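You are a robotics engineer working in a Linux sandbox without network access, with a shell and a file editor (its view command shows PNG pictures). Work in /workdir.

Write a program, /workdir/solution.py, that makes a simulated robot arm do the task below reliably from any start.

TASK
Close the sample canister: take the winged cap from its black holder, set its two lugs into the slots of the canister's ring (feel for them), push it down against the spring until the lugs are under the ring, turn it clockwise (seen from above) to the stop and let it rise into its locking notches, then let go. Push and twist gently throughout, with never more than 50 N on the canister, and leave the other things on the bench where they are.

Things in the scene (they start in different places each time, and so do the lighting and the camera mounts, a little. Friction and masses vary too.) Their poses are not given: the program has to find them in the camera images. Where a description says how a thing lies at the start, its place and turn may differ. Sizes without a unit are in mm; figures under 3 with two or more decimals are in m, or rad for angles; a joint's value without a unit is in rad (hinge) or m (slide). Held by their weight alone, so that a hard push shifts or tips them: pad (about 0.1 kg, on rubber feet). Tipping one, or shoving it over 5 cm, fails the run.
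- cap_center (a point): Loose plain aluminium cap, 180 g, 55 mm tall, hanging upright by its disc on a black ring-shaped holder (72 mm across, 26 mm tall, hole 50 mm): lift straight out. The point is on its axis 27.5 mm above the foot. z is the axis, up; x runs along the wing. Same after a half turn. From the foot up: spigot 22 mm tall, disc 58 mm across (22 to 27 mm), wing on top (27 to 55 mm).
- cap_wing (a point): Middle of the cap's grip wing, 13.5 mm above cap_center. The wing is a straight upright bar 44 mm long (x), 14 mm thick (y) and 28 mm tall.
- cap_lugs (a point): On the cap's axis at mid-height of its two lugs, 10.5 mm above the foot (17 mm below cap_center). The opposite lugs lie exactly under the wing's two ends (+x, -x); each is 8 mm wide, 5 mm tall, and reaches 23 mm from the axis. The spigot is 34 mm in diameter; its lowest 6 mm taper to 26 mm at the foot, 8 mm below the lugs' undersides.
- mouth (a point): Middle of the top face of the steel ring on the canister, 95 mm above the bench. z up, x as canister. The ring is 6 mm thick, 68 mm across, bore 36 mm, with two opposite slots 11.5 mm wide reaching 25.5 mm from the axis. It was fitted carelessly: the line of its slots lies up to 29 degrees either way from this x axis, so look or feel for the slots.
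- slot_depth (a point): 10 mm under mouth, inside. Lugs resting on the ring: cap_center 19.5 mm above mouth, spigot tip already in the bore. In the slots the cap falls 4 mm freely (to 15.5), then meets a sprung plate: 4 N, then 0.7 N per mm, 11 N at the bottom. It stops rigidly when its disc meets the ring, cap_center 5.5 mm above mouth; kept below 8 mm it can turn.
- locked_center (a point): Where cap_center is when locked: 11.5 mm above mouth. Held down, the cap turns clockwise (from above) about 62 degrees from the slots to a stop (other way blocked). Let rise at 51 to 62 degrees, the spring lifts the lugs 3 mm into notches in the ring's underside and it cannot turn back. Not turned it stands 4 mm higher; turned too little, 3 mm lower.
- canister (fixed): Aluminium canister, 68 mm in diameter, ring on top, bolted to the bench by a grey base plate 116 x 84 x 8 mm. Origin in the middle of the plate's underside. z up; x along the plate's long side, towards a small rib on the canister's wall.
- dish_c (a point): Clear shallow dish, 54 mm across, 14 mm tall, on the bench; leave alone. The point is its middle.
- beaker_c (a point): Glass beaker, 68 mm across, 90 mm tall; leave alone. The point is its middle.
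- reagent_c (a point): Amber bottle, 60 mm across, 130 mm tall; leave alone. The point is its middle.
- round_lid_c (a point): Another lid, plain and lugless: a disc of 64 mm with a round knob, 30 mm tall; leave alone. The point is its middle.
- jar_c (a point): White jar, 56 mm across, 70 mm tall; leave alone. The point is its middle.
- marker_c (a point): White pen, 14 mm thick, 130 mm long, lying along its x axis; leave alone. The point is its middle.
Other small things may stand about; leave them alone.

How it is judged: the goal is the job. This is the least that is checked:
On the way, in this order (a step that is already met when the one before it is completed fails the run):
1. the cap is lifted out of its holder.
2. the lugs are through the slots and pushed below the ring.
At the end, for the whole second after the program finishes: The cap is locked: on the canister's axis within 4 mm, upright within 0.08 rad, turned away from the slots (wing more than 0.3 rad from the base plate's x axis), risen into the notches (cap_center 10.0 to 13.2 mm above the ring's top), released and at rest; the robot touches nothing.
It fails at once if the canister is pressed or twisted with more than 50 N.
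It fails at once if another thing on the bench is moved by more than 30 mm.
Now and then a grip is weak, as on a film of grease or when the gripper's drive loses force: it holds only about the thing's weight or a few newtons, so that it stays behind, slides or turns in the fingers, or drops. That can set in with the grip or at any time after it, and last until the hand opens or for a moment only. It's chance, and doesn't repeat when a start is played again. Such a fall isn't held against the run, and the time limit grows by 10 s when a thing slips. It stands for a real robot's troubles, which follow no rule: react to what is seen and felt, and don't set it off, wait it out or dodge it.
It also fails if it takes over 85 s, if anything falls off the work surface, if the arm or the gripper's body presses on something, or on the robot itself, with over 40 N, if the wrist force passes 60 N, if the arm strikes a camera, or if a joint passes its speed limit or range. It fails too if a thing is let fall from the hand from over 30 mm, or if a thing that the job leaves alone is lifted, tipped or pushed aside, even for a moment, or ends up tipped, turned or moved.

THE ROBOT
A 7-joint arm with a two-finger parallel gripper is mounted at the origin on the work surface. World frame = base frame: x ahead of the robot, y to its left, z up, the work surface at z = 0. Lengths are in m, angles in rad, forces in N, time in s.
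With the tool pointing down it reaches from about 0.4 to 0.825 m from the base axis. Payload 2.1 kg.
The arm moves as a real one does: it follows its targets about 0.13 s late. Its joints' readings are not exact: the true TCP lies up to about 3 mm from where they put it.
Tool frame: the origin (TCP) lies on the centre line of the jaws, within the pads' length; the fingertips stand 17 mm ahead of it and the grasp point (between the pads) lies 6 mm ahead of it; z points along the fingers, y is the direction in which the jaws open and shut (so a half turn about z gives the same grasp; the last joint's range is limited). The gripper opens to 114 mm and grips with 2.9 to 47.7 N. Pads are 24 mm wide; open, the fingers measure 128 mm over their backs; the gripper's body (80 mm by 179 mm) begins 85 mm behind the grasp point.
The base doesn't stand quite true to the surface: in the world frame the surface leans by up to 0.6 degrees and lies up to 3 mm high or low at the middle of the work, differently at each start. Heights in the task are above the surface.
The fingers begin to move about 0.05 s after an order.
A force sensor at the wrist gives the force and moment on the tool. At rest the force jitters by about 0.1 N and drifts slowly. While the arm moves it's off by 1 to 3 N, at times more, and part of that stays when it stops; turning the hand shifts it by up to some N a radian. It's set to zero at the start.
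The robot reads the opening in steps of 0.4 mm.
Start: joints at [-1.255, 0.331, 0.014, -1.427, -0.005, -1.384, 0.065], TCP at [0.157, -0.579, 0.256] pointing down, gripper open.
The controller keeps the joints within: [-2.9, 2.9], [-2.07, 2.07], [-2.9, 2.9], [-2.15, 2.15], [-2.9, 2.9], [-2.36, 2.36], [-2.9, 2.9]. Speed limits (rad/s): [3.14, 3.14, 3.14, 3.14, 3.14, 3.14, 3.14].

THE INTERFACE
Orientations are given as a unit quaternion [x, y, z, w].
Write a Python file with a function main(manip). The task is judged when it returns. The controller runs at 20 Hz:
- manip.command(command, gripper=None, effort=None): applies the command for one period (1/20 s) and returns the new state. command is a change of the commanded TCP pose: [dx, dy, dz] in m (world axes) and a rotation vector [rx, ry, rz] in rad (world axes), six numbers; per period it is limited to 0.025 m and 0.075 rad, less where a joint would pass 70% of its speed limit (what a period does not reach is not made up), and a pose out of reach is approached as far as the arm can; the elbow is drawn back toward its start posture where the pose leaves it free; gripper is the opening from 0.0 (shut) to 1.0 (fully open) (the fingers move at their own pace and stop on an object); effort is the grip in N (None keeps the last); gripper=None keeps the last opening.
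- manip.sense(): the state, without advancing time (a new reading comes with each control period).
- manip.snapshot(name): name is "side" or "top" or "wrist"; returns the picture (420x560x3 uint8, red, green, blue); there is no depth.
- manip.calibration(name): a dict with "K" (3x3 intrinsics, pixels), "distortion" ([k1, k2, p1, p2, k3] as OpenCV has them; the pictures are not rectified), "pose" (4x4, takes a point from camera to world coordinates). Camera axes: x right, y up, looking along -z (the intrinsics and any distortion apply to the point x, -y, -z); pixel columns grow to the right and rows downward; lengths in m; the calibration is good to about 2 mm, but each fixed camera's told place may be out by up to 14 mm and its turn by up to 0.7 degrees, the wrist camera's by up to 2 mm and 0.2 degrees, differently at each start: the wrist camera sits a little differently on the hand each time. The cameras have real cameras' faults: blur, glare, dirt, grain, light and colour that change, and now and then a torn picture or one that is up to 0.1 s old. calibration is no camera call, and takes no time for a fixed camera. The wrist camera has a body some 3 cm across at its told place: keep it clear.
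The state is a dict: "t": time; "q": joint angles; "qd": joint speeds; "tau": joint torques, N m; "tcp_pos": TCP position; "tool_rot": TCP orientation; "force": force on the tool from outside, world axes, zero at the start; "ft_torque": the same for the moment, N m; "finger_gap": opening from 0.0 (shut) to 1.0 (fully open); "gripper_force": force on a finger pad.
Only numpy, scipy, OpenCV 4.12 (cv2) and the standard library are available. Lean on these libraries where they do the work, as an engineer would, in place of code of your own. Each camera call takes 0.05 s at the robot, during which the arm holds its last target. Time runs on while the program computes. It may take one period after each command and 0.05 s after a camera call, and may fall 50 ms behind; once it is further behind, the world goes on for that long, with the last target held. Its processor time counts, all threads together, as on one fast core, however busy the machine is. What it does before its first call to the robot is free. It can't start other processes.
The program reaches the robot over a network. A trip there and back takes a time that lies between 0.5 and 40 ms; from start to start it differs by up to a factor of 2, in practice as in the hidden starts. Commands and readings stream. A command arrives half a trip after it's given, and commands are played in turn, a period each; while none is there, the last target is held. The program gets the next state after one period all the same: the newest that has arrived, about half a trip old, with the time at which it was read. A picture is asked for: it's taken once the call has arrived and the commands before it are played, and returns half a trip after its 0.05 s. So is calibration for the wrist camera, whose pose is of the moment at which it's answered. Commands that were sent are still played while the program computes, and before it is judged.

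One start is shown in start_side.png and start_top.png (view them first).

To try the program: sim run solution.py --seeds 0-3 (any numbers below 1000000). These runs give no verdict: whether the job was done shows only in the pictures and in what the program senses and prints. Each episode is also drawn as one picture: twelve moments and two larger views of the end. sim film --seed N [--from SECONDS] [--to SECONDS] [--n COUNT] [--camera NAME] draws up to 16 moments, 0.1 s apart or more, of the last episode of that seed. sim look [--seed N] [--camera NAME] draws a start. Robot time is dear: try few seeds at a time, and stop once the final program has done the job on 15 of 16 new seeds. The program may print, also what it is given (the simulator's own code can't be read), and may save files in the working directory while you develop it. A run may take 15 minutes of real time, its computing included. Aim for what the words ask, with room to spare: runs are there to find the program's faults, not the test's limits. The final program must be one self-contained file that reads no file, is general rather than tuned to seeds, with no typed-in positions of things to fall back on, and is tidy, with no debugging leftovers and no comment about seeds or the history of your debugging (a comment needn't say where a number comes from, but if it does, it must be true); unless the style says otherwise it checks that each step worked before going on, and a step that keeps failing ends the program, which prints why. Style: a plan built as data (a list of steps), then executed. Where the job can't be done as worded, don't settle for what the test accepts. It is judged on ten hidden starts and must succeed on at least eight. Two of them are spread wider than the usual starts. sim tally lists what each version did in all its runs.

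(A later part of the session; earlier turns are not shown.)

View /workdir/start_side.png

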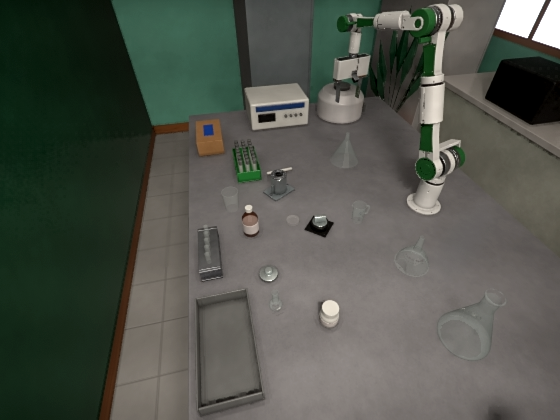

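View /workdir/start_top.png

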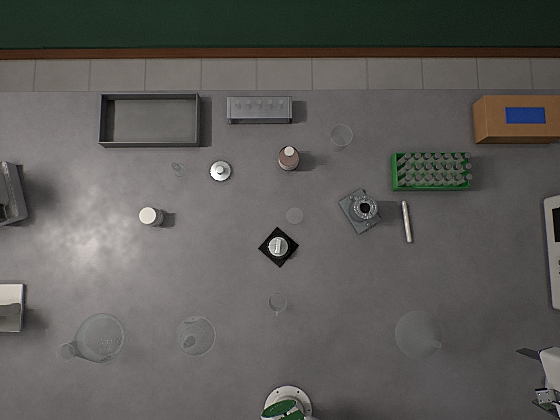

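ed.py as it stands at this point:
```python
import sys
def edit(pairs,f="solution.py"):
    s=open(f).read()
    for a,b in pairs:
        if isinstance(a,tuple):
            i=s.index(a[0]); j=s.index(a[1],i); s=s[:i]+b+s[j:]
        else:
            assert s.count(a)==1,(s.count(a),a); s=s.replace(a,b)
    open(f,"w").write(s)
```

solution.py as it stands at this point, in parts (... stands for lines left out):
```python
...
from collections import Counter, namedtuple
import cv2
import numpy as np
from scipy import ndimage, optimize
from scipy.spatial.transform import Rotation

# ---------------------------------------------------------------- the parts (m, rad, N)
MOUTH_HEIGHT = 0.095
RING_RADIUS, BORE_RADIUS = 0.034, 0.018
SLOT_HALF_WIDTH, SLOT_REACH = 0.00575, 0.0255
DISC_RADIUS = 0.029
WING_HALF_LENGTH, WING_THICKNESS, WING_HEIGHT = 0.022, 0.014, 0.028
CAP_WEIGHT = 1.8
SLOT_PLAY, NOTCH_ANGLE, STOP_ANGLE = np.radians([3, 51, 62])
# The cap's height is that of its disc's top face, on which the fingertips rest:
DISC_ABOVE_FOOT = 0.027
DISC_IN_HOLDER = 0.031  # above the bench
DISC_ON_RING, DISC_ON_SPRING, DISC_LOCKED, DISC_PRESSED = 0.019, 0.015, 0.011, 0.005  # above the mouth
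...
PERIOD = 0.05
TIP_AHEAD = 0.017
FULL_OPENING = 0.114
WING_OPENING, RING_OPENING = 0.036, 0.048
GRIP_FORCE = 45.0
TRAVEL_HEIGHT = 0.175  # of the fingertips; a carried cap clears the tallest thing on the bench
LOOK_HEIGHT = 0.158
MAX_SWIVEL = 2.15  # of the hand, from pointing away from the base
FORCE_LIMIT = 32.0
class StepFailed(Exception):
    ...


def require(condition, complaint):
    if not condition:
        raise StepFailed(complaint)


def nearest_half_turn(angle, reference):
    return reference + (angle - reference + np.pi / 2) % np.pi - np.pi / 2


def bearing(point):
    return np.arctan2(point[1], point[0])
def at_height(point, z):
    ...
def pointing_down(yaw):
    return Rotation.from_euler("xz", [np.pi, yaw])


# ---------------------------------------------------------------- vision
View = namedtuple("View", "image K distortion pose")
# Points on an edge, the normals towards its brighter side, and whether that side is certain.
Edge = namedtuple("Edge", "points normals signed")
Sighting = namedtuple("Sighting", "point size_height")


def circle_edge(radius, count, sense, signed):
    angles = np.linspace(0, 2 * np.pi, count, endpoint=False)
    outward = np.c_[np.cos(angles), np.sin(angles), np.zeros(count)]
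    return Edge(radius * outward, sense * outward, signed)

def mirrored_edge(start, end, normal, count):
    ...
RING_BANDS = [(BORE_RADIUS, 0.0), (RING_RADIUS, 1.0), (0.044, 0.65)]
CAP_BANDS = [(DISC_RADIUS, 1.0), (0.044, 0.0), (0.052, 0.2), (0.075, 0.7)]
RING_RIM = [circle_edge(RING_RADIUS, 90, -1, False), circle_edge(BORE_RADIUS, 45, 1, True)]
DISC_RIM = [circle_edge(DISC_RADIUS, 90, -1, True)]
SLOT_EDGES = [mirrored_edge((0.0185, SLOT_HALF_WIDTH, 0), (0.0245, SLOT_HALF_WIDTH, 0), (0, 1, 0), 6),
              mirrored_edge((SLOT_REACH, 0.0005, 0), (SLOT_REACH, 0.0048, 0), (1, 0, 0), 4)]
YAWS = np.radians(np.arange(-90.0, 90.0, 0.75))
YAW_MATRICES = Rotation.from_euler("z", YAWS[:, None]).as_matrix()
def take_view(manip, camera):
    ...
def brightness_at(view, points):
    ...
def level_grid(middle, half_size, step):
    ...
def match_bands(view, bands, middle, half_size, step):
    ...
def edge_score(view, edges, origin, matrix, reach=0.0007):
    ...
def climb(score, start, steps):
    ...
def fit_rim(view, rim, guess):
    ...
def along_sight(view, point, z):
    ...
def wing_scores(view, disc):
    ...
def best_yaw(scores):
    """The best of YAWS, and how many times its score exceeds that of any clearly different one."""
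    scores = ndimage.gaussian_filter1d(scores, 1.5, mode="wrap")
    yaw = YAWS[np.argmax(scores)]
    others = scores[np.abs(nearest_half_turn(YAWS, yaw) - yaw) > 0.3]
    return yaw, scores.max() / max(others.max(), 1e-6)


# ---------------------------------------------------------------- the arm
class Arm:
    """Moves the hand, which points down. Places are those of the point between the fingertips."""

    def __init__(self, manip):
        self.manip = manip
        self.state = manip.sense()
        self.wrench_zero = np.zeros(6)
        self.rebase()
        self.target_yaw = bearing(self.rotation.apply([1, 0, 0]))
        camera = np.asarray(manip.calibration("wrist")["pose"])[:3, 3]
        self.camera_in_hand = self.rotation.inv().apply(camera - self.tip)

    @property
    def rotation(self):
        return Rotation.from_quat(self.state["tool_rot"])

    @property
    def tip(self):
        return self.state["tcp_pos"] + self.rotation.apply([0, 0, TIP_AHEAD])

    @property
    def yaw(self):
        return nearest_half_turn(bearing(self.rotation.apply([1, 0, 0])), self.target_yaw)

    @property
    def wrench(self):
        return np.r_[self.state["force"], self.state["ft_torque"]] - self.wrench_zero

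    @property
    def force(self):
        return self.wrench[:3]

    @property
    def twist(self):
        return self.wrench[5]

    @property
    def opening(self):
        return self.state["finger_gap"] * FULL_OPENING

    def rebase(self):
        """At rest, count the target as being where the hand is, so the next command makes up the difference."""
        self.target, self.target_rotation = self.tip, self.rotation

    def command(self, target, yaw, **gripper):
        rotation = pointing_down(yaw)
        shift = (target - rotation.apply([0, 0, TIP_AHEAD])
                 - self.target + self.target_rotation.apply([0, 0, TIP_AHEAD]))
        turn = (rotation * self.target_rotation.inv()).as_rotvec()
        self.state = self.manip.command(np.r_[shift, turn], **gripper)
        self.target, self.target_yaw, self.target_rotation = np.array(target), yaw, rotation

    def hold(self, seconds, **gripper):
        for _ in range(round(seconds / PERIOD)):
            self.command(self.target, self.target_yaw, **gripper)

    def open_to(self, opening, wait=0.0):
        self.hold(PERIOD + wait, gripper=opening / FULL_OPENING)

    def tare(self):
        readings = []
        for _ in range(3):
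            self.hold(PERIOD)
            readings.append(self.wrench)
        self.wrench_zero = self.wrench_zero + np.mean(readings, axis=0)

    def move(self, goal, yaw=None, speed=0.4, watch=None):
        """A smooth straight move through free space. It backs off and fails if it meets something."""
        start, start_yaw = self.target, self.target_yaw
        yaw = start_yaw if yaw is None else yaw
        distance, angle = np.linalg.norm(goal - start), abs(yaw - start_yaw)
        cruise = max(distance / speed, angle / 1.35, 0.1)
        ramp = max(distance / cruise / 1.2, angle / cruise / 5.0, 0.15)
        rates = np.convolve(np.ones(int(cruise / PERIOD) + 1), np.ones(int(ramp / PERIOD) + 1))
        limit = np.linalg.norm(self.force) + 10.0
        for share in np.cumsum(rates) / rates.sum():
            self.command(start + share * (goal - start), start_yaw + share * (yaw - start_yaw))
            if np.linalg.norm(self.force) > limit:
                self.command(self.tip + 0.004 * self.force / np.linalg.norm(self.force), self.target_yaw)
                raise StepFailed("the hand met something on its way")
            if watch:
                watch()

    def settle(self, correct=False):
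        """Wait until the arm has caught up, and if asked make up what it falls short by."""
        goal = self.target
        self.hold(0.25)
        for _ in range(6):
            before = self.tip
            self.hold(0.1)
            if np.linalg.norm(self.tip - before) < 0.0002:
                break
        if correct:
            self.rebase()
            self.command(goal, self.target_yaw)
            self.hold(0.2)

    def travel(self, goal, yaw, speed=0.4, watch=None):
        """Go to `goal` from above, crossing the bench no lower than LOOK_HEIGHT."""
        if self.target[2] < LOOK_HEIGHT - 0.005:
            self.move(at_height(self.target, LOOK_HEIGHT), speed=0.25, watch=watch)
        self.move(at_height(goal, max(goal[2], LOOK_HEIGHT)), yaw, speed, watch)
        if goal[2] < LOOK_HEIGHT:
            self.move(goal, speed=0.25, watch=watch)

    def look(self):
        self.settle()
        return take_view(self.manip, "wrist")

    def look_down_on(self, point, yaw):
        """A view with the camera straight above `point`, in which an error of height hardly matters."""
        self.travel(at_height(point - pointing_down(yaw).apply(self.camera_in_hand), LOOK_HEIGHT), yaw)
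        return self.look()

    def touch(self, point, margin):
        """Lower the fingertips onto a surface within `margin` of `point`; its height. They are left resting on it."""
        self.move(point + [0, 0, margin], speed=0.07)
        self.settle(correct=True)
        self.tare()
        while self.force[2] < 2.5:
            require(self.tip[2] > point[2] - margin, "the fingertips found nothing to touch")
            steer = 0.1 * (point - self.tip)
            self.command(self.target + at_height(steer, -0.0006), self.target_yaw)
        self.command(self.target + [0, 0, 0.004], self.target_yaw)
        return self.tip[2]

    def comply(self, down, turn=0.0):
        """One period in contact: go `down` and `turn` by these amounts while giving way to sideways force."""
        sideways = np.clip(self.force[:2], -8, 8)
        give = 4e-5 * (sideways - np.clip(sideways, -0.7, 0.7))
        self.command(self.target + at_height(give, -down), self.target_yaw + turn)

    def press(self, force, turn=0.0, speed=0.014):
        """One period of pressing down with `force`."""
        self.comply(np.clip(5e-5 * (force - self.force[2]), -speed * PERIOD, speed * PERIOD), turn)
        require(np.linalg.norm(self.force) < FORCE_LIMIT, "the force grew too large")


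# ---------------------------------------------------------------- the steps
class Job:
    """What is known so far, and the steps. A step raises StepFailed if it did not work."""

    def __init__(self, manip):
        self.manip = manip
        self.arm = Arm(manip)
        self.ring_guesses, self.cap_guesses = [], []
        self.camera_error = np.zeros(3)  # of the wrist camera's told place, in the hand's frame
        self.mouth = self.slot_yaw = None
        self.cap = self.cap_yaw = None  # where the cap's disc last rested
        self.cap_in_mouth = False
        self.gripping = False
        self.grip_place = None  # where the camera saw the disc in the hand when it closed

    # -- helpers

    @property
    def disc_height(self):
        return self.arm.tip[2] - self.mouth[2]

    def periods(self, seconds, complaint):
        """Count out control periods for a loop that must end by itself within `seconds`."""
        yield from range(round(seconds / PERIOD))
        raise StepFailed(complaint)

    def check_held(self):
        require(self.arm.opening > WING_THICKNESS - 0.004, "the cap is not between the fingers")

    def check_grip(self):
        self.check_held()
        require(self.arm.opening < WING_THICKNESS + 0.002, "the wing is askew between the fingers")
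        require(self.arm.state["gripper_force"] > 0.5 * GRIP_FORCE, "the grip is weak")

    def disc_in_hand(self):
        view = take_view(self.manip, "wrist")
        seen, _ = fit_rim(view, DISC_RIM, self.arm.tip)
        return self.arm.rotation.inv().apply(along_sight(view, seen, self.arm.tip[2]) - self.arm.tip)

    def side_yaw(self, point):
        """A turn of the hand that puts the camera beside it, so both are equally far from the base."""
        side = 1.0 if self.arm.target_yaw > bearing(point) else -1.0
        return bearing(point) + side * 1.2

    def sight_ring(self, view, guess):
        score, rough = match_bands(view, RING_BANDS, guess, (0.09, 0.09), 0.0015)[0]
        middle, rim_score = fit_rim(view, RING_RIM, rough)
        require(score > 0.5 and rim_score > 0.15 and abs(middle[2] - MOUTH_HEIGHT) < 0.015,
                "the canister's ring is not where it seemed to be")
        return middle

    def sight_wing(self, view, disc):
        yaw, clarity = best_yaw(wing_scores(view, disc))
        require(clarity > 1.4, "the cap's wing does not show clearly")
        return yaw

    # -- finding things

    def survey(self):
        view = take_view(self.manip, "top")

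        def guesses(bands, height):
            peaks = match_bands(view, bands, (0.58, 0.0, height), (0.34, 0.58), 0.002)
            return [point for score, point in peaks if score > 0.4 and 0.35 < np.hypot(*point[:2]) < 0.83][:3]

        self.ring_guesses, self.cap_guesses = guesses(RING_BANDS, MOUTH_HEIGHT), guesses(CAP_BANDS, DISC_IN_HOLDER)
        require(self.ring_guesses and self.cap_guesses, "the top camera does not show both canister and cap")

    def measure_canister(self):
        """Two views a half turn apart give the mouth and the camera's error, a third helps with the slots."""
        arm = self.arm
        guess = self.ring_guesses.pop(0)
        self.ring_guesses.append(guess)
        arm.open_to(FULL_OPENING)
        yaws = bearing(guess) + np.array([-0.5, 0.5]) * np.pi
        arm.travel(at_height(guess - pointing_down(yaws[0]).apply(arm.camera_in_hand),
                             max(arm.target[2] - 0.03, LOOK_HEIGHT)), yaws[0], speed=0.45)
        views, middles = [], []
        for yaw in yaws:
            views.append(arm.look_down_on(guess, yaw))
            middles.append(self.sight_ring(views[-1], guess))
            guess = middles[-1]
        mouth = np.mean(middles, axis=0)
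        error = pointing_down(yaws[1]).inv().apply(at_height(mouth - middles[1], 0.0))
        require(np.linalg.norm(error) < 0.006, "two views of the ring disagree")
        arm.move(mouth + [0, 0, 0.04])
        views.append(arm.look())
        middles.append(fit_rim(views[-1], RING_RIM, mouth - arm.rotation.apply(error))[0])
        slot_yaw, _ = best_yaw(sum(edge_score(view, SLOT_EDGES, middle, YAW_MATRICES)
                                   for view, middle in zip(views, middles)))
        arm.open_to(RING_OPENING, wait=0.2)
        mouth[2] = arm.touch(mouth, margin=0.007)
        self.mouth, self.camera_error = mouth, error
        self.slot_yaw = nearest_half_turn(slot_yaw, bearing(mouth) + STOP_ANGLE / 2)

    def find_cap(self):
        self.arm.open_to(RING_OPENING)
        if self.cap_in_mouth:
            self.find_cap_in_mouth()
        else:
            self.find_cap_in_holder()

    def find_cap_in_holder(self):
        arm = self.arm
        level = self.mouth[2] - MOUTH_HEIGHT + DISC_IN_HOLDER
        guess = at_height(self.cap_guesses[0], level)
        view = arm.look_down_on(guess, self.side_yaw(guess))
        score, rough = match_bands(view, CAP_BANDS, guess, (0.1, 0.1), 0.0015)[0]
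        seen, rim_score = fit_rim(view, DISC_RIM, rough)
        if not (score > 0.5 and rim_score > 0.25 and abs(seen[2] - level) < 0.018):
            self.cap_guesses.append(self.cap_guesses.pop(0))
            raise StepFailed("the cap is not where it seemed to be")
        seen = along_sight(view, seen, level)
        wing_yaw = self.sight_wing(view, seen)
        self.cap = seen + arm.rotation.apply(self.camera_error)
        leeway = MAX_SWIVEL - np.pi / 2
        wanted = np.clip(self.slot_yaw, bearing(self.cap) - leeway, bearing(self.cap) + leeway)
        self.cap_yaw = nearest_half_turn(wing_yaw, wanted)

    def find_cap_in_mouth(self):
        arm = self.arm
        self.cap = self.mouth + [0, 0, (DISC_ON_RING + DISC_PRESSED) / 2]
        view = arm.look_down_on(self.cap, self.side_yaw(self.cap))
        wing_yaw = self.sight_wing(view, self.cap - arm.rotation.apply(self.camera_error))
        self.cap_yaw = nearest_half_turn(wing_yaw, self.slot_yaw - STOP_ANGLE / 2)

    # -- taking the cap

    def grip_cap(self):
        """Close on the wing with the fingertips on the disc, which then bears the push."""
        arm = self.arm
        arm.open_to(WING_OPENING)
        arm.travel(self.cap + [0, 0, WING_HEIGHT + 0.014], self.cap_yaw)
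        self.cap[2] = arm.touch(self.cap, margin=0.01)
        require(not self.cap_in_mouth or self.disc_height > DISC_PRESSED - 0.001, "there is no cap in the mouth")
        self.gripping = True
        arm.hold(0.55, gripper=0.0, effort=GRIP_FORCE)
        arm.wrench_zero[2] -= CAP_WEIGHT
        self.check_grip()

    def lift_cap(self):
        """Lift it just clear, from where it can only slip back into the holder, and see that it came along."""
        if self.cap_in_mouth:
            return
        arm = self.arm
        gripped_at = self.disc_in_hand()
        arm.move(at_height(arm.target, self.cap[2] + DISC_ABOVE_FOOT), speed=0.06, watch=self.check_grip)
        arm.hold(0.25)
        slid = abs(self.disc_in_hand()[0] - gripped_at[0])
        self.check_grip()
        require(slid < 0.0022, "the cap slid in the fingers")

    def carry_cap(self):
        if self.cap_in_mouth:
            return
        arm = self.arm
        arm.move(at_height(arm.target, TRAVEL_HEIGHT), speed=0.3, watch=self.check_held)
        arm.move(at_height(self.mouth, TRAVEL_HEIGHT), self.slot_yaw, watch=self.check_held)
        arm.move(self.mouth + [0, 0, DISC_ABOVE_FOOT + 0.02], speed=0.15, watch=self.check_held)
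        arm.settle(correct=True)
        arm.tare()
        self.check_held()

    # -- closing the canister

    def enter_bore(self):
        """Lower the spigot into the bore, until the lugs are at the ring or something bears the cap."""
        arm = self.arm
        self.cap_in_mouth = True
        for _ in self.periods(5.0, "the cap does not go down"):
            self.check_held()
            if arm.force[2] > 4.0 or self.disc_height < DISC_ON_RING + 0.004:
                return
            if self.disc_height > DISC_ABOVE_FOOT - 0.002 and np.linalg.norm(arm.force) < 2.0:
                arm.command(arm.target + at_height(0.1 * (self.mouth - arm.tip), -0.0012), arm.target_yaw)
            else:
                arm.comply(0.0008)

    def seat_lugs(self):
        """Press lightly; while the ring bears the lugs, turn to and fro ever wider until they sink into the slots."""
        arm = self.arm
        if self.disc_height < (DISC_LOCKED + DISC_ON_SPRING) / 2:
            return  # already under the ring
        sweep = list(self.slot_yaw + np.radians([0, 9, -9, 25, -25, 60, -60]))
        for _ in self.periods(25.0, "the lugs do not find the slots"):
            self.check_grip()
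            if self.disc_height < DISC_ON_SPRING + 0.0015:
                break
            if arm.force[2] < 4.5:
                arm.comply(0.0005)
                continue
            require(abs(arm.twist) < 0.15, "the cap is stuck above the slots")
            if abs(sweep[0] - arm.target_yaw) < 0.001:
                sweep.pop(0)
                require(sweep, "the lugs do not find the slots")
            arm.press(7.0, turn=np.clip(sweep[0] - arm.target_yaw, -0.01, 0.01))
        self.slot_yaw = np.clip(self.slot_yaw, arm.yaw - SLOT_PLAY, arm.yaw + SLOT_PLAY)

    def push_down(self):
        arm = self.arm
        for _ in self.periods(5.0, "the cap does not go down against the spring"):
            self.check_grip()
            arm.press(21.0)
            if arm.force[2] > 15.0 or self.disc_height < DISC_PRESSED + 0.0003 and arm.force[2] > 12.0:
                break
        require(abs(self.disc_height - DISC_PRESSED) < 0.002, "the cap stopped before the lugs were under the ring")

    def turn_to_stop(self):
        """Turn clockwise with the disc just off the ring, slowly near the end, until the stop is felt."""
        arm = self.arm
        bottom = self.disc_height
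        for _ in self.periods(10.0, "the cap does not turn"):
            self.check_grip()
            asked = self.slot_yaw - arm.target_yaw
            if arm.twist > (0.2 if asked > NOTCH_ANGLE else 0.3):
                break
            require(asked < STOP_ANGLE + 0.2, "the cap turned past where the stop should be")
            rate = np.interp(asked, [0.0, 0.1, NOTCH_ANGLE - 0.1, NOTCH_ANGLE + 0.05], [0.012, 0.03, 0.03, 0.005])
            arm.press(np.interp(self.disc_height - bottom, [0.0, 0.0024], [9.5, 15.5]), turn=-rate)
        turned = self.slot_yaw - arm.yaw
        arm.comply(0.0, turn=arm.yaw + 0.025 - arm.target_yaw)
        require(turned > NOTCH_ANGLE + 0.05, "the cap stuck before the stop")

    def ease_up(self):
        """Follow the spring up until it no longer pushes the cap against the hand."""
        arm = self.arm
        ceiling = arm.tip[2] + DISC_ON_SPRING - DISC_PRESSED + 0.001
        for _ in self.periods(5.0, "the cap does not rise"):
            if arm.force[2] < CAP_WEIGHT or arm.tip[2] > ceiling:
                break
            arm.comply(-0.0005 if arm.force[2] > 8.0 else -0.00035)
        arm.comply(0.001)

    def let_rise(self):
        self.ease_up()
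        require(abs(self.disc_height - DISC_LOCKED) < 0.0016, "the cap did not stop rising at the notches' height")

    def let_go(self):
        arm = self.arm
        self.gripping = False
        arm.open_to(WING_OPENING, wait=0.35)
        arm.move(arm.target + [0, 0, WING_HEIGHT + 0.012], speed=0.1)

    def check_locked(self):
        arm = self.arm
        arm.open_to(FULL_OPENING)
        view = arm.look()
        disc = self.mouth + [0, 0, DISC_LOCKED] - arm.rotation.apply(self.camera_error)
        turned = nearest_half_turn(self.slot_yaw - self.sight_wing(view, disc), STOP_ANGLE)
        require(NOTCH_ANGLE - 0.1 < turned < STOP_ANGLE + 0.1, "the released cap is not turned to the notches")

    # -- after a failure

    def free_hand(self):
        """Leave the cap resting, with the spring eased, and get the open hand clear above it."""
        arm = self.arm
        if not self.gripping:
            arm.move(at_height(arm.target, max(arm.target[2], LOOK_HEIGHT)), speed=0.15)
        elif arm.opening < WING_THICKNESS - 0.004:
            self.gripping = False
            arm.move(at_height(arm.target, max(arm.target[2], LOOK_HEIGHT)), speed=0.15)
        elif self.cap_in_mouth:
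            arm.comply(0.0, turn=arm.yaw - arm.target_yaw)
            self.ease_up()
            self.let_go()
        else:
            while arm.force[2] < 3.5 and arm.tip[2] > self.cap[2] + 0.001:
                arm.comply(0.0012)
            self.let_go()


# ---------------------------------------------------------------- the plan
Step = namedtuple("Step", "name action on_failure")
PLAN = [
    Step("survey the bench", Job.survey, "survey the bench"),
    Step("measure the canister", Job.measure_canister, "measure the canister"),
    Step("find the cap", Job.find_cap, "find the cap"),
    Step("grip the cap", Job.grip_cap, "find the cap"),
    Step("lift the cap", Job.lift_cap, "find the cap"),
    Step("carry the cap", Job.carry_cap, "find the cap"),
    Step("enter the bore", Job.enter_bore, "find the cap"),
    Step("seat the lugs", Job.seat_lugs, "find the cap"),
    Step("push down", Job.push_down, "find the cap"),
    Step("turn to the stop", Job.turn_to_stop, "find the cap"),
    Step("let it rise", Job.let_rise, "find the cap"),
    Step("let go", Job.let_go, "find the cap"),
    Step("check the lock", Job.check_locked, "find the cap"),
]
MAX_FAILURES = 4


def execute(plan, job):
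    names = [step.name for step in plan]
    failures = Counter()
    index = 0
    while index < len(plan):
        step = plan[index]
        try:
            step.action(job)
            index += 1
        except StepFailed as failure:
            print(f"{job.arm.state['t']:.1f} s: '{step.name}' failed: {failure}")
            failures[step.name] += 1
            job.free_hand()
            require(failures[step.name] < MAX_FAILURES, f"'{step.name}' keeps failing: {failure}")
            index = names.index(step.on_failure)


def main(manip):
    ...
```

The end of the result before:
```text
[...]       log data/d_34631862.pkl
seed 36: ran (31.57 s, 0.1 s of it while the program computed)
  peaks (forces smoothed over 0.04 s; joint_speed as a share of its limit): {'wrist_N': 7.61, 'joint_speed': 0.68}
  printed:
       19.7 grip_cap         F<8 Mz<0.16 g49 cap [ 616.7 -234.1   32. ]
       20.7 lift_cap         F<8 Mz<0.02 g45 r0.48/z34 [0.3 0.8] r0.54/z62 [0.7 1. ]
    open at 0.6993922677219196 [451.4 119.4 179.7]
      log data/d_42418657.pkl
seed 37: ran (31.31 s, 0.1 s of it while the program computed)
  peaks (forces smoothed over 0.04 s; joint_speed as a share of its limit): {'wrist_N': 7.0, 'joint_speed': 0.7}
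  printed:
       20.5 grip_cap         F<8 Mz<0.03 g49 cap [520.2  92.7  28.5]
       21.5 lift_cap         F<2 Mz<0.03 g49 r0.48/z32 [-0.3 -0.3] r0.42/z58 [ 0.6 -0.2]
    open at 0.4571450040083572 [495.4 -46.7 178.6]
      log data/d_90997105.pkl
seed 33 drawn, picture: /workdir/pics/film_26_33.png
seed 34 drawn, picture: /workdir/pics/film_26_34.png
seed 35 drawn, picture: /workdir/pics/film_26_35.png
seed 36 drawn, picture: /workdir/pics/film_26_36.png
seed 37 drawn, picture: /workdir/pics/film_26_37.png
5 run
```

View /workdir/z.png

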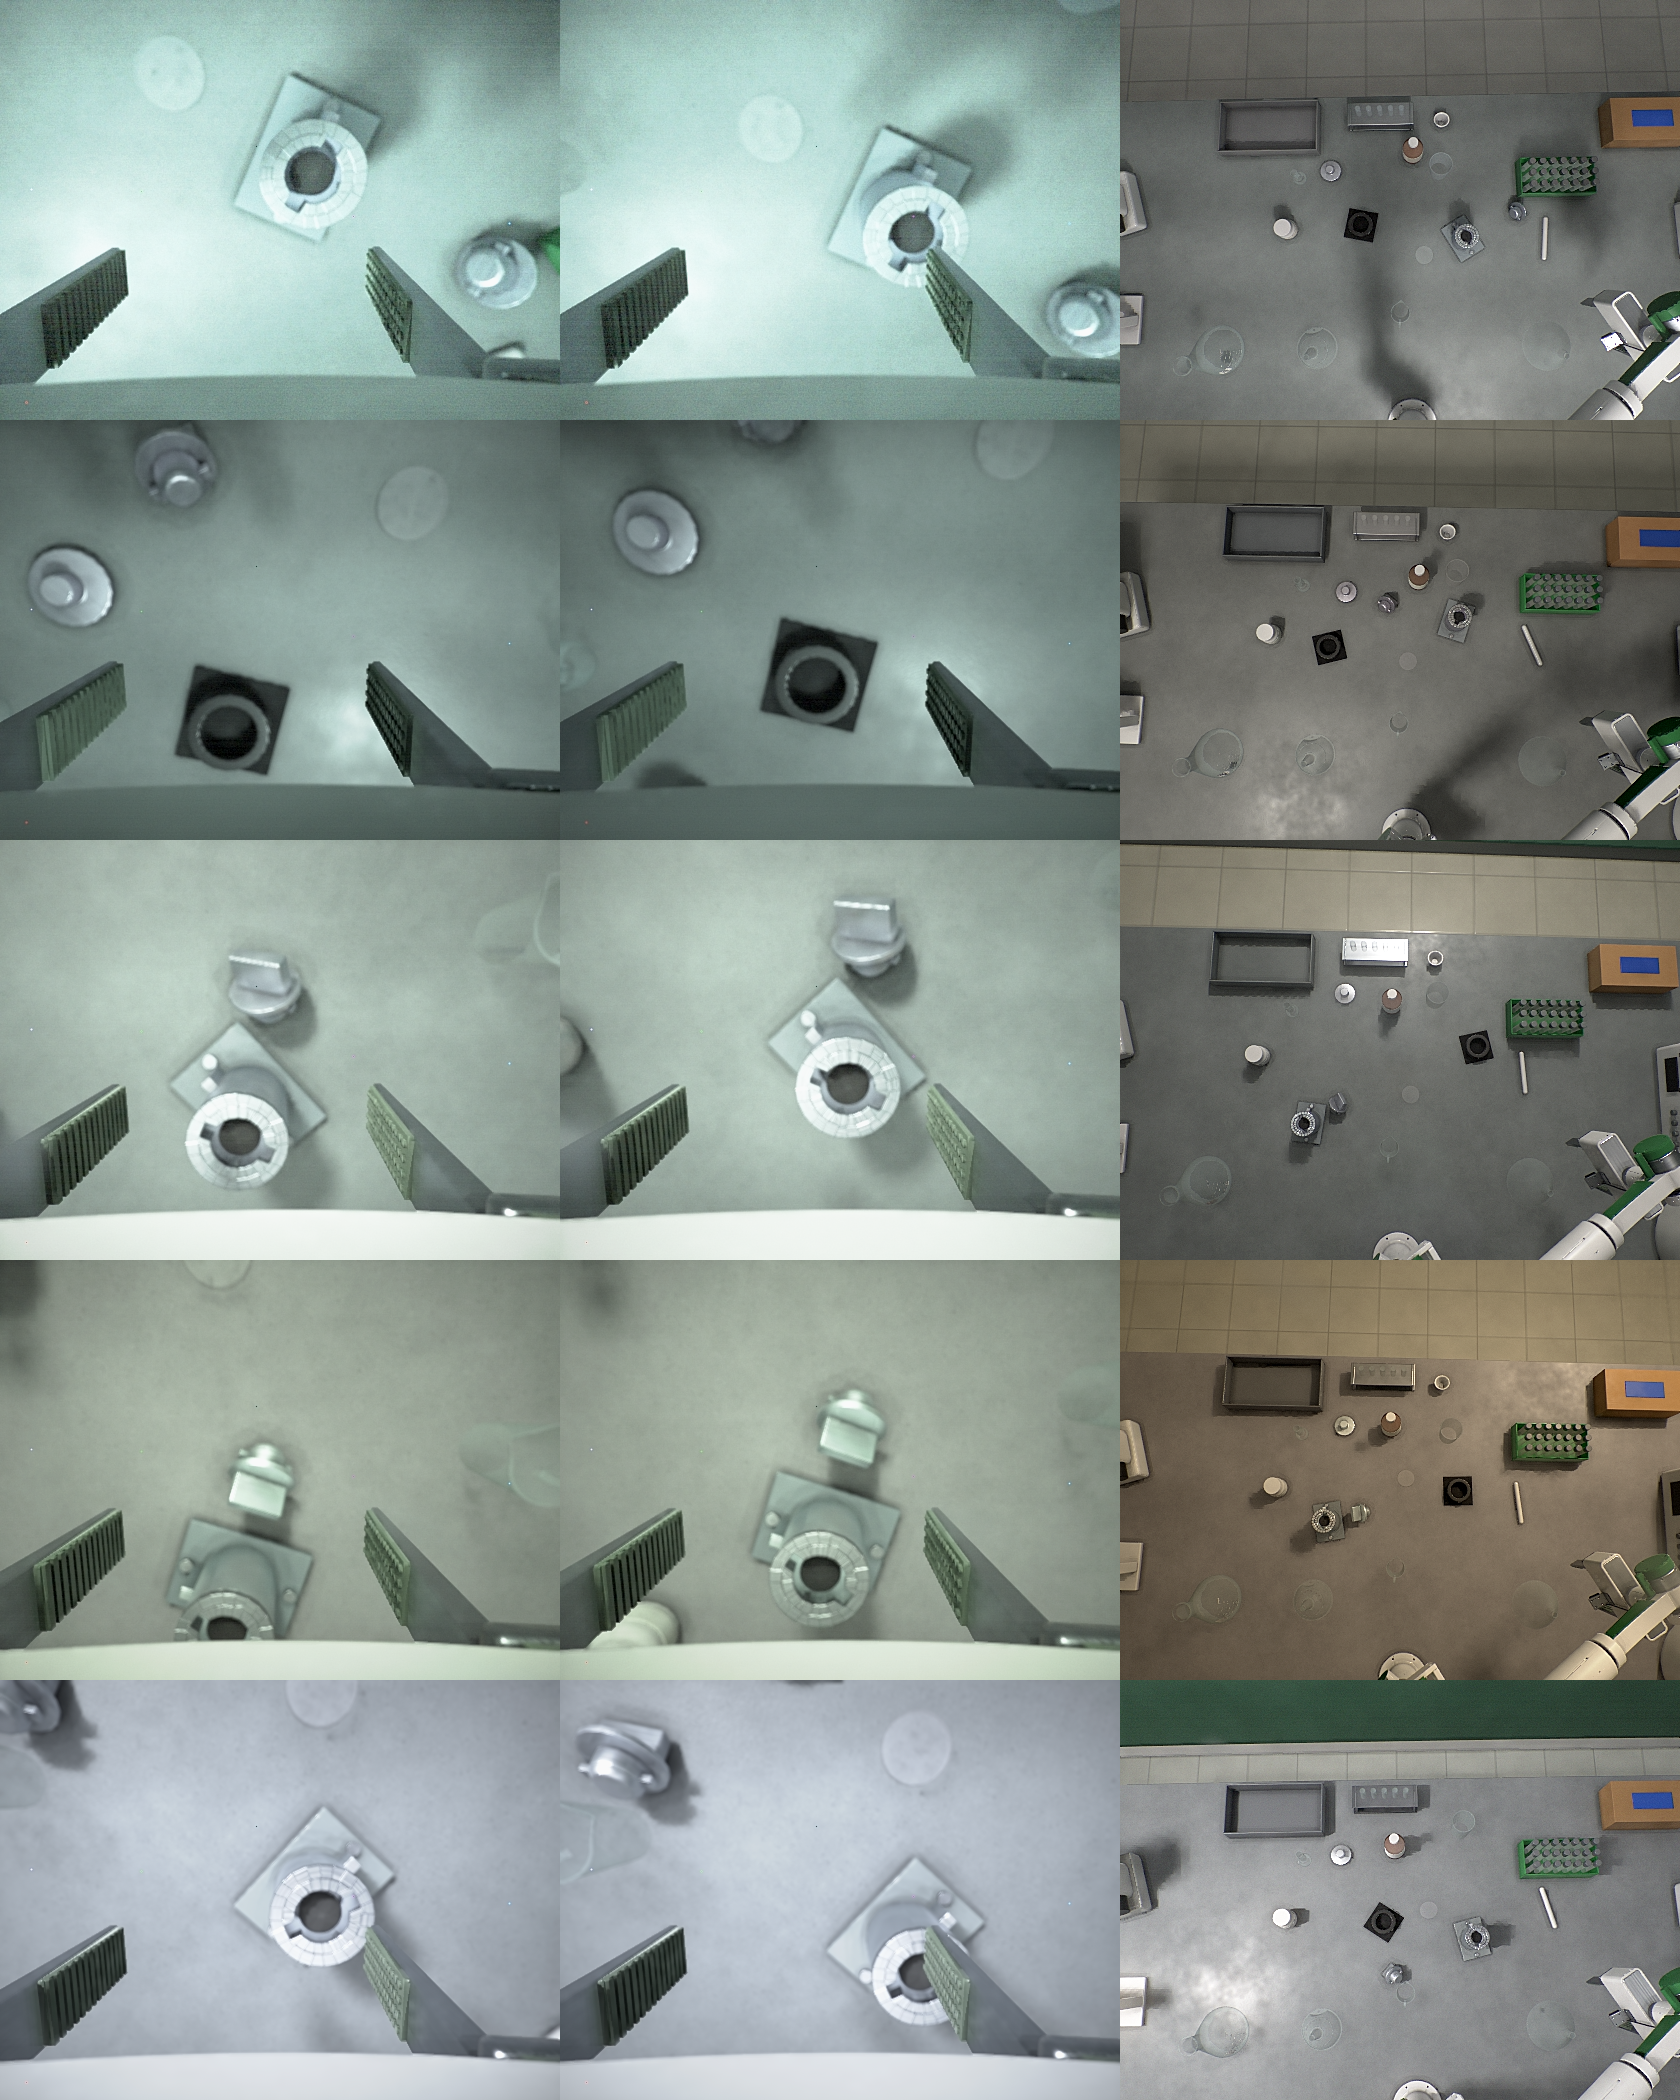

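```bash
cd /workdir; cat > p3.py <<'E'
from ed import edit
edit([
('Sighting = namedtuple("Sighting", "point size_height")\n',''),
("WING_HALF_LENGTH, WING_THICKNESS, WING_HEIGHT = 0.022, 0.014, 0.028","WING_THICKNESS, WING_HEIGHT = 0.014, 0.028"),
("limit = np.linalg.norm(self.force) + 10.0","limit = np.linalg.norm(self.force) + 14.0"),
(('    def settle(','    def travel('),'''    def settle(self):
        """Wait until the arm is at rest."""
        self.hold(0.25)
        for _ in range(6):
            before = self.tip
            self.hold(0.1)
            if np.linalg.norm(self.tip - before) < 0.0002:
                break

    def trim(self):
        """Come to rest, make up what the arm falls short of its target by, and zero the force sensor."""
        goal = self.target
        self.settle()
        self.rebase()
        self.command(goal, self.target_yaw)
        self.hold(0.2)
        readings = []
        for _ in range(3):
            self.hold(PERIOD)
            readings.append(self.wrench)
        self.wrench_zero = self.wrench_zero + np.mean(readings, axis=0)

'''),
(('    def tare(','    def move('),''),
(('    def travel(','    def comply('),'''    def rise_clear(self):
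        if self.target[2] < LOOK_HEIGHT - 0.005:
            self.move(at_height(self.target, LOOK_HEIGHT), speed=0.2)

    def travel(self, goal, yaw):
        """Go to `goal` from above, crossing the bench no lower than LOOK_HEIGHT."""
        self.rise_clear()
        self.move(at_height(goal, max(goal[2], LOOK_HEIGHT)), yaw)
        if goal[2] < LOOK_HEIGHT:
            self.move(goal, speed=0.25)

    def look(self):
        self.settle()
        self.rebase()
        return take_view(self.manip, "wrist")

    def overhead_pose(self, point, side):
        """The place and yaw that put the camera straight above `point`, with the hand on one side (+-1) of it."""
        yaw = bearing(point) + bearing(self.camera_in_hand) + side * np.pi / 2
        return at_height(point - pointing_down(yaw).apply(self.camera_in_hand), LOOK_HEIGHT), yaw

    def look_down_on(self, point, side=None):
        """A view from straight above `point`, in which an error of height hardly matters."""
        side = side or np.copysign(1, self.target_yaw - bearing(point))
        self.travel(*self.overhead_pose(point, side))
        return self.look()

    def lower(self, point, step):
        """One period of going down by `step` while steering to above `point`."""
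        self.command(self.target + at_height(0.1 * (point - self.tip), -step), self.target_yaw)

    def touch(self, point, margin):
        """Rest the fingertips on a surface within `margin` of `point` in height, and return its height."""
        self.move(point + [0, 0, margin], speed=0.07)
        self.trim()
        while self.force[2] < 2.5:
            require(self.target[2] > point[2] - margin - 0.004, "the fingertips found nothing to touch")
            self.lower(point, 0.0006)
        self.command(self.target + [0, 0, 0.004], self.target_yaw)  # the target had run ahead of the hand
        return self.tip[2]

'''),
("""        self.grip_place = None  # where the camera saw the disc in the hand when it closed
""","""        self.cap_dropped = False
"""),
(('    def periods(','    def check_held'),''),
('''def nearest_half_turn(''','''def periods(seconds, complaint):
    """Count out control periods for a loop that must end by itself within `seconds`."""
    yield from range(round(seconds / PERIOD))
    raise StepFailed(complaint)


def nearest_half_turn('''),
(('    def check_held','    def check_grip'),'''    @property
    def cap_held(self):
        return self.arm.opening > WING_THICKNESS - 0.004

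    def check_held(self):
        require(self.cap_held, "the cap is not between the fingers")

'''),
(('    def side_yaw','    def sight_ring'),''),
(('        yaws = bearing(guess)','    # -- closing the canister'),'''        place, yaw = arm.overhead_pose(guess, -1)
        arm.travel(at_height(place, max(arm.target[2] - 0.03, LOOK_HEIGHT)), yaw)
        views, middles = [], []
        for side in (-1, 1):
            views.append(arm.look_down_on(guess, side))
            guess = self.sight_ring(views[-1], guess)
            middles.append(guess)
        mouth = np.mean(middles, axis=0)
        error = at_height(mouth - middles[1], 0.0)
        require(np.linalg.norm(error) < 0.006, "two views of the ring disagree")
        arm.move(mouth + [0, 0, 0.04])
        views.append(arm.look())
        middles.append(fit_rim(views[-1], RING_RIM, mouth - error)[0])
        slot_yaw, clarity = best_yaw(sum(edge_score(view, SLOT_EDGES, middle, YAW_MATRICES)
                                         for view, middle in zip(views, middles)))
        require(clarity > 1.2, "the slots do not show clearly")
        arm.open_to(RING_OPENING, wait=0.2)
        self.mouth = at_height(mouth, arm.touch(mouth, margin=0.008))
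        self.camera_error = arm.rotation.inv().apply(error)
        self.slot_yaw = nearest_half_turn(slot_yaw, bearing(mouth) + STOP_ANGLE / 2)

    def find_cap(self):
        """Look where the cap should be. A dropped one may have landed in the holder or in the mouth."""
        self.arm.open_to(RING_OPENING)
        try:
            self.find_cap_in_mouth() if self.cap_in_mouth else self.find_cap_in_holder()
        except StepFailed as failure:
            if not self.cap_dropped:
                raise
            self.cap_in_mouth = not self.cap_in_mouth
            raise StepFailed(f"the cap fell from the hand, and {failure}")
        self.cap_dropped = False

    def find_cap_in_holder(self):
        arm = self.arm
        level = self.mouth[2] - MOUTH_HEIGHT + DISC_IN_HOLDER
        guess = at_height(self.cap_guesses[0], level)
        view = arm.look_down_on(guess)
        score, rough = match_bands(view, CAP_BANDS, guess, (0.07, 0.07), 0.0015)[0]
        seen, rim_score = fit_rim(view, DISC_RIM, rough)
        if not (score > 0.55 and rim_score > 0.25 and -0.012 < seen[2] - level < 0.03):
            self.cap_guesses.append(self.cap_guesses.pop(0))
            raise StepFailed("it does not stand in its holder")
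        seen = along_sight(view, seen, level)
        wing_yaw = self.sight_wing(view, seen)
        self.cap = seen + arm.rotation.apply(self.camera_error)
        self.cap_guesses = [self.cap]
        leeway = MAX_SWIVEL - np.pi / 2
        wanted = np.clip(self.slot_yaw, bearing(self.cap) - leeway, bearing(self.cap) + leeway)
        self.cap_yaw = nearest_half_turn(wing_yaw, wanted)

    def find_cap_in_mouth(self):
        arm = self.arm
        disc = self.mouth + [0, 0, DISC_LOCKED]
        view = arm.look_down_on(disc)
        bare, place = match_bands(view, RING_BANDS, self.mouth, (0.05, 0.05), 0.0015)[0]
        require(bare < 0.65 or np.linalg.norm(place - self.mouth) > 0.008, "it does not stand in the canister's mouth")
        wing_yaw = self.sight_wing(view, disc - arm.rotation.apply(self.camera_error))
        turned = nearest_half_turn(self.slot_yaw - wing_yaw, STOP_ANGLE / 2)
        # The closing jaws must not wedge the lugs against the slots' sides or the stop.
        turned = 0.0 if abs(turned) < 2 * SLOT_PLAY else turned
        turned = STOP_ANGLE - SLOT_PLAY if abs(turned - STOP_ANGLE) < 2 * SLOT_PLAY else turned
        self.cap, self.cap_yaw = disc, self.slot_yaw - turned

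    # -- taking the cap

    def grip_cap(self):
        """Close on the wing with the fingertips on the disc, which then bears the push."""
        arm = self.arm
        arm.open_to(WING_OPENING)
        arm.travel(self.cap + [0, 0, WING_HEIGHT + 0.018], self.cap_yaw)
        self.cap = at_height(self.cap, arm.touch(self.cap + [0, 0, 0.004], margin=0.012))
        require(not self.cap_in_mouth or self.disc_height > DISC_PRESSED - 0.001, "there is no cap in the mouth")
        self.gripping = True
        arm.hold(0.55, gripper=0.0, effort=GRIP_FORCE)
        arm.wrench_zero[2] -= CAP_WEIGHT
        self.check_grip()

    def lift_cap(self):
        """Lift it just clear, see that it came along, and go on straight up."""
        arm = self.arm
        gripped_at = self.disc_in_hand()
        arm.move(at_height(arm.target, self.cap[2] + DISC_ABOVE_FOOT), speed=0.06, watch=self.check_grip)
        arm.hold(0.25)
        slid = abs(self.disc_in_hand()[0] - gripped_at[0])
        self.check_grip()
        require(slid < 0.0025, "the cap slid in the fingers")
        arm.move(at_height(arm.target, TRAVEL_HEIGHT), speed=0.25, watch=self.check_grip)

    def carry_cap(self):
        """Once under way the mouth is the place to set the cap down, even if the grip weakens."""
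        arm = self.arm
        arm.move(at_height(self.mouth, TRAVEL_HEIGHT), self.slot_yaw, watch=self.check_held)
        arm.move(self.mouth + [0, 0, DISC_ABOVE_FOOT + 0.02], speed=0.12, watch=self.check_held)
        arm.trim()
        self.check_held()

'''),
(('        for _ in self.periods(5.0, "the cap does not go down"):','    def seat_lugs'),'''        for _ in periods(5.0, "the cap does not go down"):
            self.check_held()
            if arm.force[2] > 4.0 or self.disc_height < DISC_ON_RING + 0.004:
                return
            if self.disc_height > DISC_ABOVE_FOOT - 0.002 and np.linalg.norm(arm.force) < 2.0:
                arm.lower(self.mouth, 0.0012)
            else:
                arm.comply(0.0008)

'''),
("np.radians([0, 9, -9, 25, -25, 60, -60])","np.radians([0, 10, -10, 30, -30])"),
('self.periods(25.0','periods(16.0'),
('''            require(abs(arm.twist) < 0.15, "the cap is stuck above the slots")
''','''            require(self.disc_height < DISC_ON_RING + 0.004, "the cap is borne higher than the ring would bear it")
            require(abs(arm.twist) < 0.2, "the cap is stuck above the slots")
'''),
('self.periods(5.0, "the cap does not go down against','periods(5.0, "the cap does not go down against'),
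('self.periods(10.0','periods(10.0'),('self.periods(5.0','periods(5.0'),
(('    def free_hand','MAX_FAILURES ='),'''    def put_back(self):
        """Lower the cap into its holder until the holder bears it."""
        arm = self.arm
        slid_clear = self.cap[2] + DISC_ABOVE_FOOT + WING_HEIGHT
        if arm.target[2] > slid_clear:
            arm.move(at_height(self.cap, arm.target[2]), self.cap_yaw)
            arm.move(at_height(self.cap, slid_clear), speed=0.15)
        while self.cap_held and arm.force[2] < 5.0 and arm.target[2] > self.cap[2] - 0.002:
            arm.lower(self.cap, 0.0015)
        arm.hold(0.1)

    def free_hand(self):
        """Leave the cap resting, with the spring eased, and get the hand clear above it."""
        arm = self.arm
        if self.gripping and self.cap_held:
            if self.cap_in_mouth:
                arm.comply(0.0, turn=np.clip(arm.yaw - arm.target_yaw, -0.07, 0.07))
                self.ease_up()
            else:
                self.put_back()
        if self.gripping and self.cap_held:
            self.let_go()
        elif self.gripping:
            self.gripping, self.cap_dropped = False, True
            self.cap_in_mouth = np.linalg.norm((arm.tip - self.mouth)[:2]) < 0.1
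        arm.rise_clear()


# ---------------------------------------------------------------- the plan
# `fetching` steps are skipped when the cap has been gripped again in the canister's mouth.
Step = namedtuple("Step", "name action on_failure fetching", defaults=[False])
PLAN = [
    Step("survey the bench", Job.survey, "survey the bench"),
    Step("measure the canister", Job.measure_canister, "measure the canister"),
    Step("find the cap", Job.find_cap, "find the cap"),
    Step("grip the cap", Job.grip_cap, "find the cap"),
    Step("lift the cap", Job.lift_cap, "find the cap", fetching=True),
    Step("carry the cap", Job.carry_cap, "find the cap", fetching=True),
    Step("enter the bore", Job.enter_bore, "find the cap", fetching=True),
    Step("seat the lugs", Job.seat_lugs, "find the cap"),
    Step("push down", Job.push_down, "find the cap"),
    Step("turn to the stop", Job.turn_to_stop, "find the cap"),
    Step("let it rise", Job.let_rise, "find the cap"),
    Step("let go", Job.let_go, "find the cap"),
    Step("check the lock", Job.check_locked, "find the cap"),
]
'''),
('''            step.action(job)
''','''            if not (step.fetching and job.cap_in_mouth):
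                step.action(job)
'''),
])
E
python3 p3.py
cat > inj2.py <<'E'
MODE=open("mode.txt").read().split(); _i=int(open("mode_i.txt").read()); open("mode_i.txt","w").write(str(_i+1)); MODE=MODE[_i%len(MODE)]
print("MODE",MODE)
ST={"n":0,"fired":0}
def HOOK(s,k):
    j=JOB[0]; a=j.arm; t=TAG[0]
    def once(c):
        if c and not ST["fired"]: ST["fired"]=1; return True
    if MODE=="yaw" and once(t=="find_cap"): j.slot_yaw+=np.radians(-20)
    if MODE=="xy" and once(t=="carry_cap"): j.mouth=j.mouth+[0.003,-0.003,0]
    if MODE=="weakturn" and once(t=="turn_to_stop" and j.slot_yaw-a.yaw>0.4): return dict(effort=3)
    if MODE=="weakpush" and once(t=="push_down" and j.disc_height<0.008): return dict(effort=3)
    if MODE=="weakrise" and once(t=="lift_cap" and a.tip[2]>0.11): return dict(effort=3)
    if (MODE=="droprise" and once(t=="lift_cap" and a.tip[2]>0.07)) or (MODE=="dropmouth" and once(t=="carry_cap" and a.tip[2]<0.165 and np.linalg.norm((a.tip-j.mouth)[:2])<0.01)) or (MODE=="dropmid" and once(t=="carry_cap" and np.linalg.norm((a.tip-j.cap)[:2])>0.08)):
        ST["n"]=4; return dict(gripper=0.15)
    if ST["n"]:
        ST["n"]-=1
        if not ST["n"]: return dict(gripper=0.0)
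    return k
E
cat > inj.sh <<'E'
# usage: inj.sh seed mode
sed "1s/.*/MODE='$2'/" inj2.py | cat solution.py dev.py - > run_inj_$2.py; sim run run_inj_$2.py --seeds $1 > out_$2.txt 2>&1
E
sh inj.sh 40 yaw; sh inj.sh 41 xy;  sh inj.sh 42 weakturn; sh inj.sh 43 weakrise; cat out_yaw.txt out_xy.txt out_weakturn.txt out_weakrise.txt
```

```text
seed 40: ran (40.64 s, 0.17 s of it while the program computed)
  peaks (forces smoothed over 0.04 s; joint_speed as a share of its limit): {'wrist_N': 13.67, 'joint_speed': 0.47}
  printed:
    MODE yaw
        0.0 survey           F<0 Mz<0.00 g99 b0.87 b0.81
       11.6 measure_canister F<6 Mz<0.02 g1 rel [-0.5 -0.   0. ] turn -139.6 mouth [ 486.4 -192.9   97.1] cam [1.5 2.6 0. ] b0.84 r0.36/z98 b0.89 r0.43/z96 r0.35/z96 y-56.2/3.3
       14.0 find_cap         F<6 Mz<0.02 g0 b0.69 r0.63/z36 y-4.5/5.0
       20.8 grip_cap         F<4 Mz<0.02 g45 cap [553.2 162.9  31.2]
       22.6 lift_cap         F<3 Mz<0.01 g45 r0.49/z36 [ 1.2 -1.8] r0.49/z61 [ 1.6 -1.3]
       25.5 carry_cap        F<4 Mz<0.01 g45 rel [ 0.   0.  47.1] turn -0.0
       26.7 enter_bore       F<1 Mz<0.02 g45 rel [-0.1  0.  22.4] turn -0.0
       32.7 seat_lugs        F<15 Mz<0.13 g45 rel [-0.5  1.2 16.3] turn -3.0
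       33.7 push_down        F<14 Mz<0.01 g45 rel [-0.5  1.2  5. ] turn -2.8
       36.7 turn_to_stop     F<16 Mz<0.27 g45 rel [-0.2  0.1  5.3] turn 57.4
       37.8 let_rise         F<10 Mz<0.08 g45 rel [-0.2  0.2 11. ] turn 56.2
       38.7 let_go           F<7 Mz<0.09 g0 rel [-1.4  1.5 47.2] turn 55.8
       39.1 check_locked     F<3 Mz<0.02 g0 rel [-2.   1.7 53.9] turn 55.8 y61.5/9.7
    The canister is closed and locked.
      log data/r_70850365.pkl
seed 40 drawn, picture: /workdir/pics/film_27_40.png
1 run
seed 41: ran (36.03 s, 0.12 s of it while the program computed)
  peaks (forces smoothed over 0.04 s; joint_speed as a share of its limit): {'wrist_N': 12.55, 'joint_speed': 0.46}
  printed:
    MODE xy
        0.0 survey           F<0 Mz<0.00 g99 b0.79 b0.83
       12.1 measure_canister F<6 Mz<0.04 g0 rel [-0.5 -0.2  0. ] turn -103.3 mouth [590.8 182.4  94.2] cam [-1.4  0.2  0. ] b0.88 r0.41/z96 b0.83 r0.33/z96 r0.39/z97 y18.8/2.8
       14.6 find_cap         F<5 Mz<0.02 g0 b0.83 r0.70/z41 y-18.0/14.0
       20.9 grip_cap         F<4 Mz<0.03 g48 cap [634.1 -80.2  33.2]
       22.7 lift_cap         F<2 Mz<0.01 g48 r0.53/z39 [0.9 0.2] r0.50/z63 [1.5 0.1]
       25.4 carry_cap        F<3 Mz<0.01 g48 rel [ 0.8  0.9 47.9] turn -0.1
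       26.6 enter_bore       F<2 Mz<0.01 g48 rel [-1.5  0.6 22.9] turn -0.1
       27.1 seat_lugs        F<6 Mz<0.01 g47 rel [-2.3  1.9 16.1] turn -0.3
       28.4 push_down        F<14 Mz<0.02 g48 rel [-2.5  1.7  5.3] turn -0.1
       32.1 turn_to_stop     F<15 Mz<0.26 g48 rel [-2.7  2.   5.6] turn 63.1
       33.2 let_rise         F<10 Mz<0.11 g47 rel [-2.8  2.1 11. ] turn 61.7
       34.1 let_go           F<6 Mz<0.01 g0 rel [-6.8  3.5 44.7] turn 61.5
       34.5 check_locked     F<3 Mz<0.01 g0 rel [-7.1  3.4 51.5] turn 61.5 y-42.8/6.7
    The canister is closed and locked.
      log data/r_46080117.pkl
seed 41 drawn, picture: /workdir/pics/film_28_41.png
1 run
seed 42: ran (56.93 s, 0.17 s of it while the program computed)
  peaks (forces smoothed over 0.04 s; joint_speed as a share of its limit): {'wrist_N': 14.4, 'joint_speed': 0.47}
  printed:
    MODE weakturn
        0.0 survey           F<0 Mz<0.00 g99 b0.82 b0.76
       12.0 measure_canister F<5 Mz<0.04 g0 rel [-0.7 -0.2  0. ] turn -83.8 mouth [548.5 105.4  96.9] cam [-0.6  1.4  0. ] b0.87 r0.30/z98 b0.82 r0.28/z98 r0.26/z99 y32.2/1.7
       14.6 find_cap         F<4 Mz<0.03 g0 b0.79 r0.60/z38 y14.3/9.2
       20.4 grip_cap         F<3 Mz<0.04 g45 cap [ 593.9 -172.8   31.9]
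       22.2 lift_cap         F<2 Mz<0.02 g45 r0.48/z37 [ 2.4 -2.9] r0.51/z62 [ 1.3 -0.9]
       24.8 carry_cap        F<5 Mz<0.03 g45 rel [ 1.3  0.3 48. ] turn 0.0
       26.0 enter_bore       F<1 Mz<0.02 g45 rel [-0.4 -0.1 22.2] turn -0.0
       26.5 seat_lugs        F<1 Mz<0.02 g45 rel [-0.6 -0.2 16.3] turn 0.0
       27.6 push_down        F<14 Mz<0.02 g45 rel [-0.6 -0.2  5.1] turn -0.0
       28.6 turn_to_stop     F<16 Mz<0.09 g8 rel [-1.3 -1.3  5.2] turn 26.0
    28.6 s: 'turn to the stop' failed: the grip is weak
       32.8 find_cap         F<4 Mz<0.04 g0 b0.28 y5.2/14.9
       38.1 grip_cap         F<6 Mz<0.08 g46 rel [-0.5 -1.1  8.1] turn 27.0 cap [548.5 105.4 104.9]
       38.9 push_down        F<14 Mz<0.04 g47 rel [-0.4 -1.1  5.1] turn 27.0
       41.8 turn_to_stop     F<16 Mz<0.21 g22 rel [-0.3 -0.3  5.5] turn 63.0
    41.8 s: 'turn to the stop' failed: the grip is weak
       46.1 find_cap         F<3 Mz<0.03 g0 b0.30 y-30.8/24.4
       50.7 grip_cap         F<5 Mz<0.03 g46 rel [-1.2 -0.1 11. ] turn 59.1 cap [548.5 105.4 107.9]
       51.8 push_down        F<15 Mz<0.01 g47 rel [-0.8 -0.2  5.1] turn 58.8
       52.8 turn_to_stop     F<17 Mz<0.24 g47 rel [-0.8 -0.1  5.2] turn 62.9
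       54.0 let_rise         F<11 Mz<0.05 g46 rel [-0.9 -0.2 10.9] turn 61.5
       54.9 let_go           F<6 Mz<0.02 g0 rel [-2.5  0.8 44.9] turn 61.3
       55.4 check_locked     F<2 Mz<0.01 g0 rel [-2.9  0.2 51.8] turn 61.4 y-29.2/11.9
    The canister is closed and locked.
      log data/r_57024954.pkl
seed 42 drawn, picture: /workdir/pics/film_29_42.png
1 run
seed 43: ran (49.23 s, 0.16 s of it while the program computed)
  peaks (forces smoothed over 0.04 s; joint_speed as a share of its limit): {'wrist_N': 14.87, 'joint_speed': 0.46}
  printed:
    MODE weakrise
        0.0 survey           F<0 Mz<0.00 g99 b0.80 b0.86
       11.9 measure_canister F<6 Mz<0.04 g0 rel [-0.8  0.1  0. ] turn -99.2 mouth [555.1  46.2  96. ] cam [-2.3  0.2  0. ] b0.79 r0.28/z97 b0.85 r0.33/z98 r0.36/z97 y10.5/2.5
       14.7 find_cap         F<5 Mz<0.01 g0 b0.85 r0.65/z42 y-39.0/12.7
       21.0 grip_cap         F<7 Mz<0.12 g49 cap [ 548.5 -320.2   33.6]
       22.6 lift_cap         F<3 Mz<0.02 g3 r0.53/z37 [ 0.9 -0.3] r0.49/z63 [2.1 0. ]
    22.6 s: 'lift the cap' failed: the grip is weak
       29.0 find_cap         F<4 Mz<0.03 g0 b0.84 r0.65/z41 y-39.8/12.8
       34.2 grip_cap         F<6 Mz<0.03 g49 cap [ 548.9 -320.1   33.7]
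       36.0 lift_cap         F<2 Mz<0.01 g48 r0.53/z38 [ 2.1 -0.2] r0.49/z63 [ 2.5 -0. ]
       38.9 carry_cap        F<6 Mz<0.02 g48 rel [ 0.2  2.3 47.3] turn -0.2
       40.1 enter_bore       F<1 Mz<0.01 g48 rel [-0.5  0.3 22.7] turn -0.1
       40.6 seat_lugs        F<1 Mz<0.01 g48 rel [-0.4  0.2 16.4] turn -0.1
       41.7 push_down        F<15 Mz<0.01 g48 rel [-0.4  0.1  4.9] turn -0.1
       45.1 turn_to_stop     F<17 Mz<0.21 g49 rel [-1.2 -0.2  5. ] turn 60.9
       46.3 let_rise         F<11 Mz<0.04 g48 rel [-1.2 -0.2 11.1] turn 59.4
       47.3 let_go           F<6 Mz<0.04 g0 rel [-0.4  0.1 48.4] turn 59.3
       47.7 check_locked     F<2 Mz<0.01 g0 rel [-0.8  0.1 54.8] turn 59.3 y-49.5/56.4
    The canister is closed and locked.
      log data/r_46412387.pkl
seed 43 drawn, picture: /workdir/pics/film_30_43.png
1 run
```

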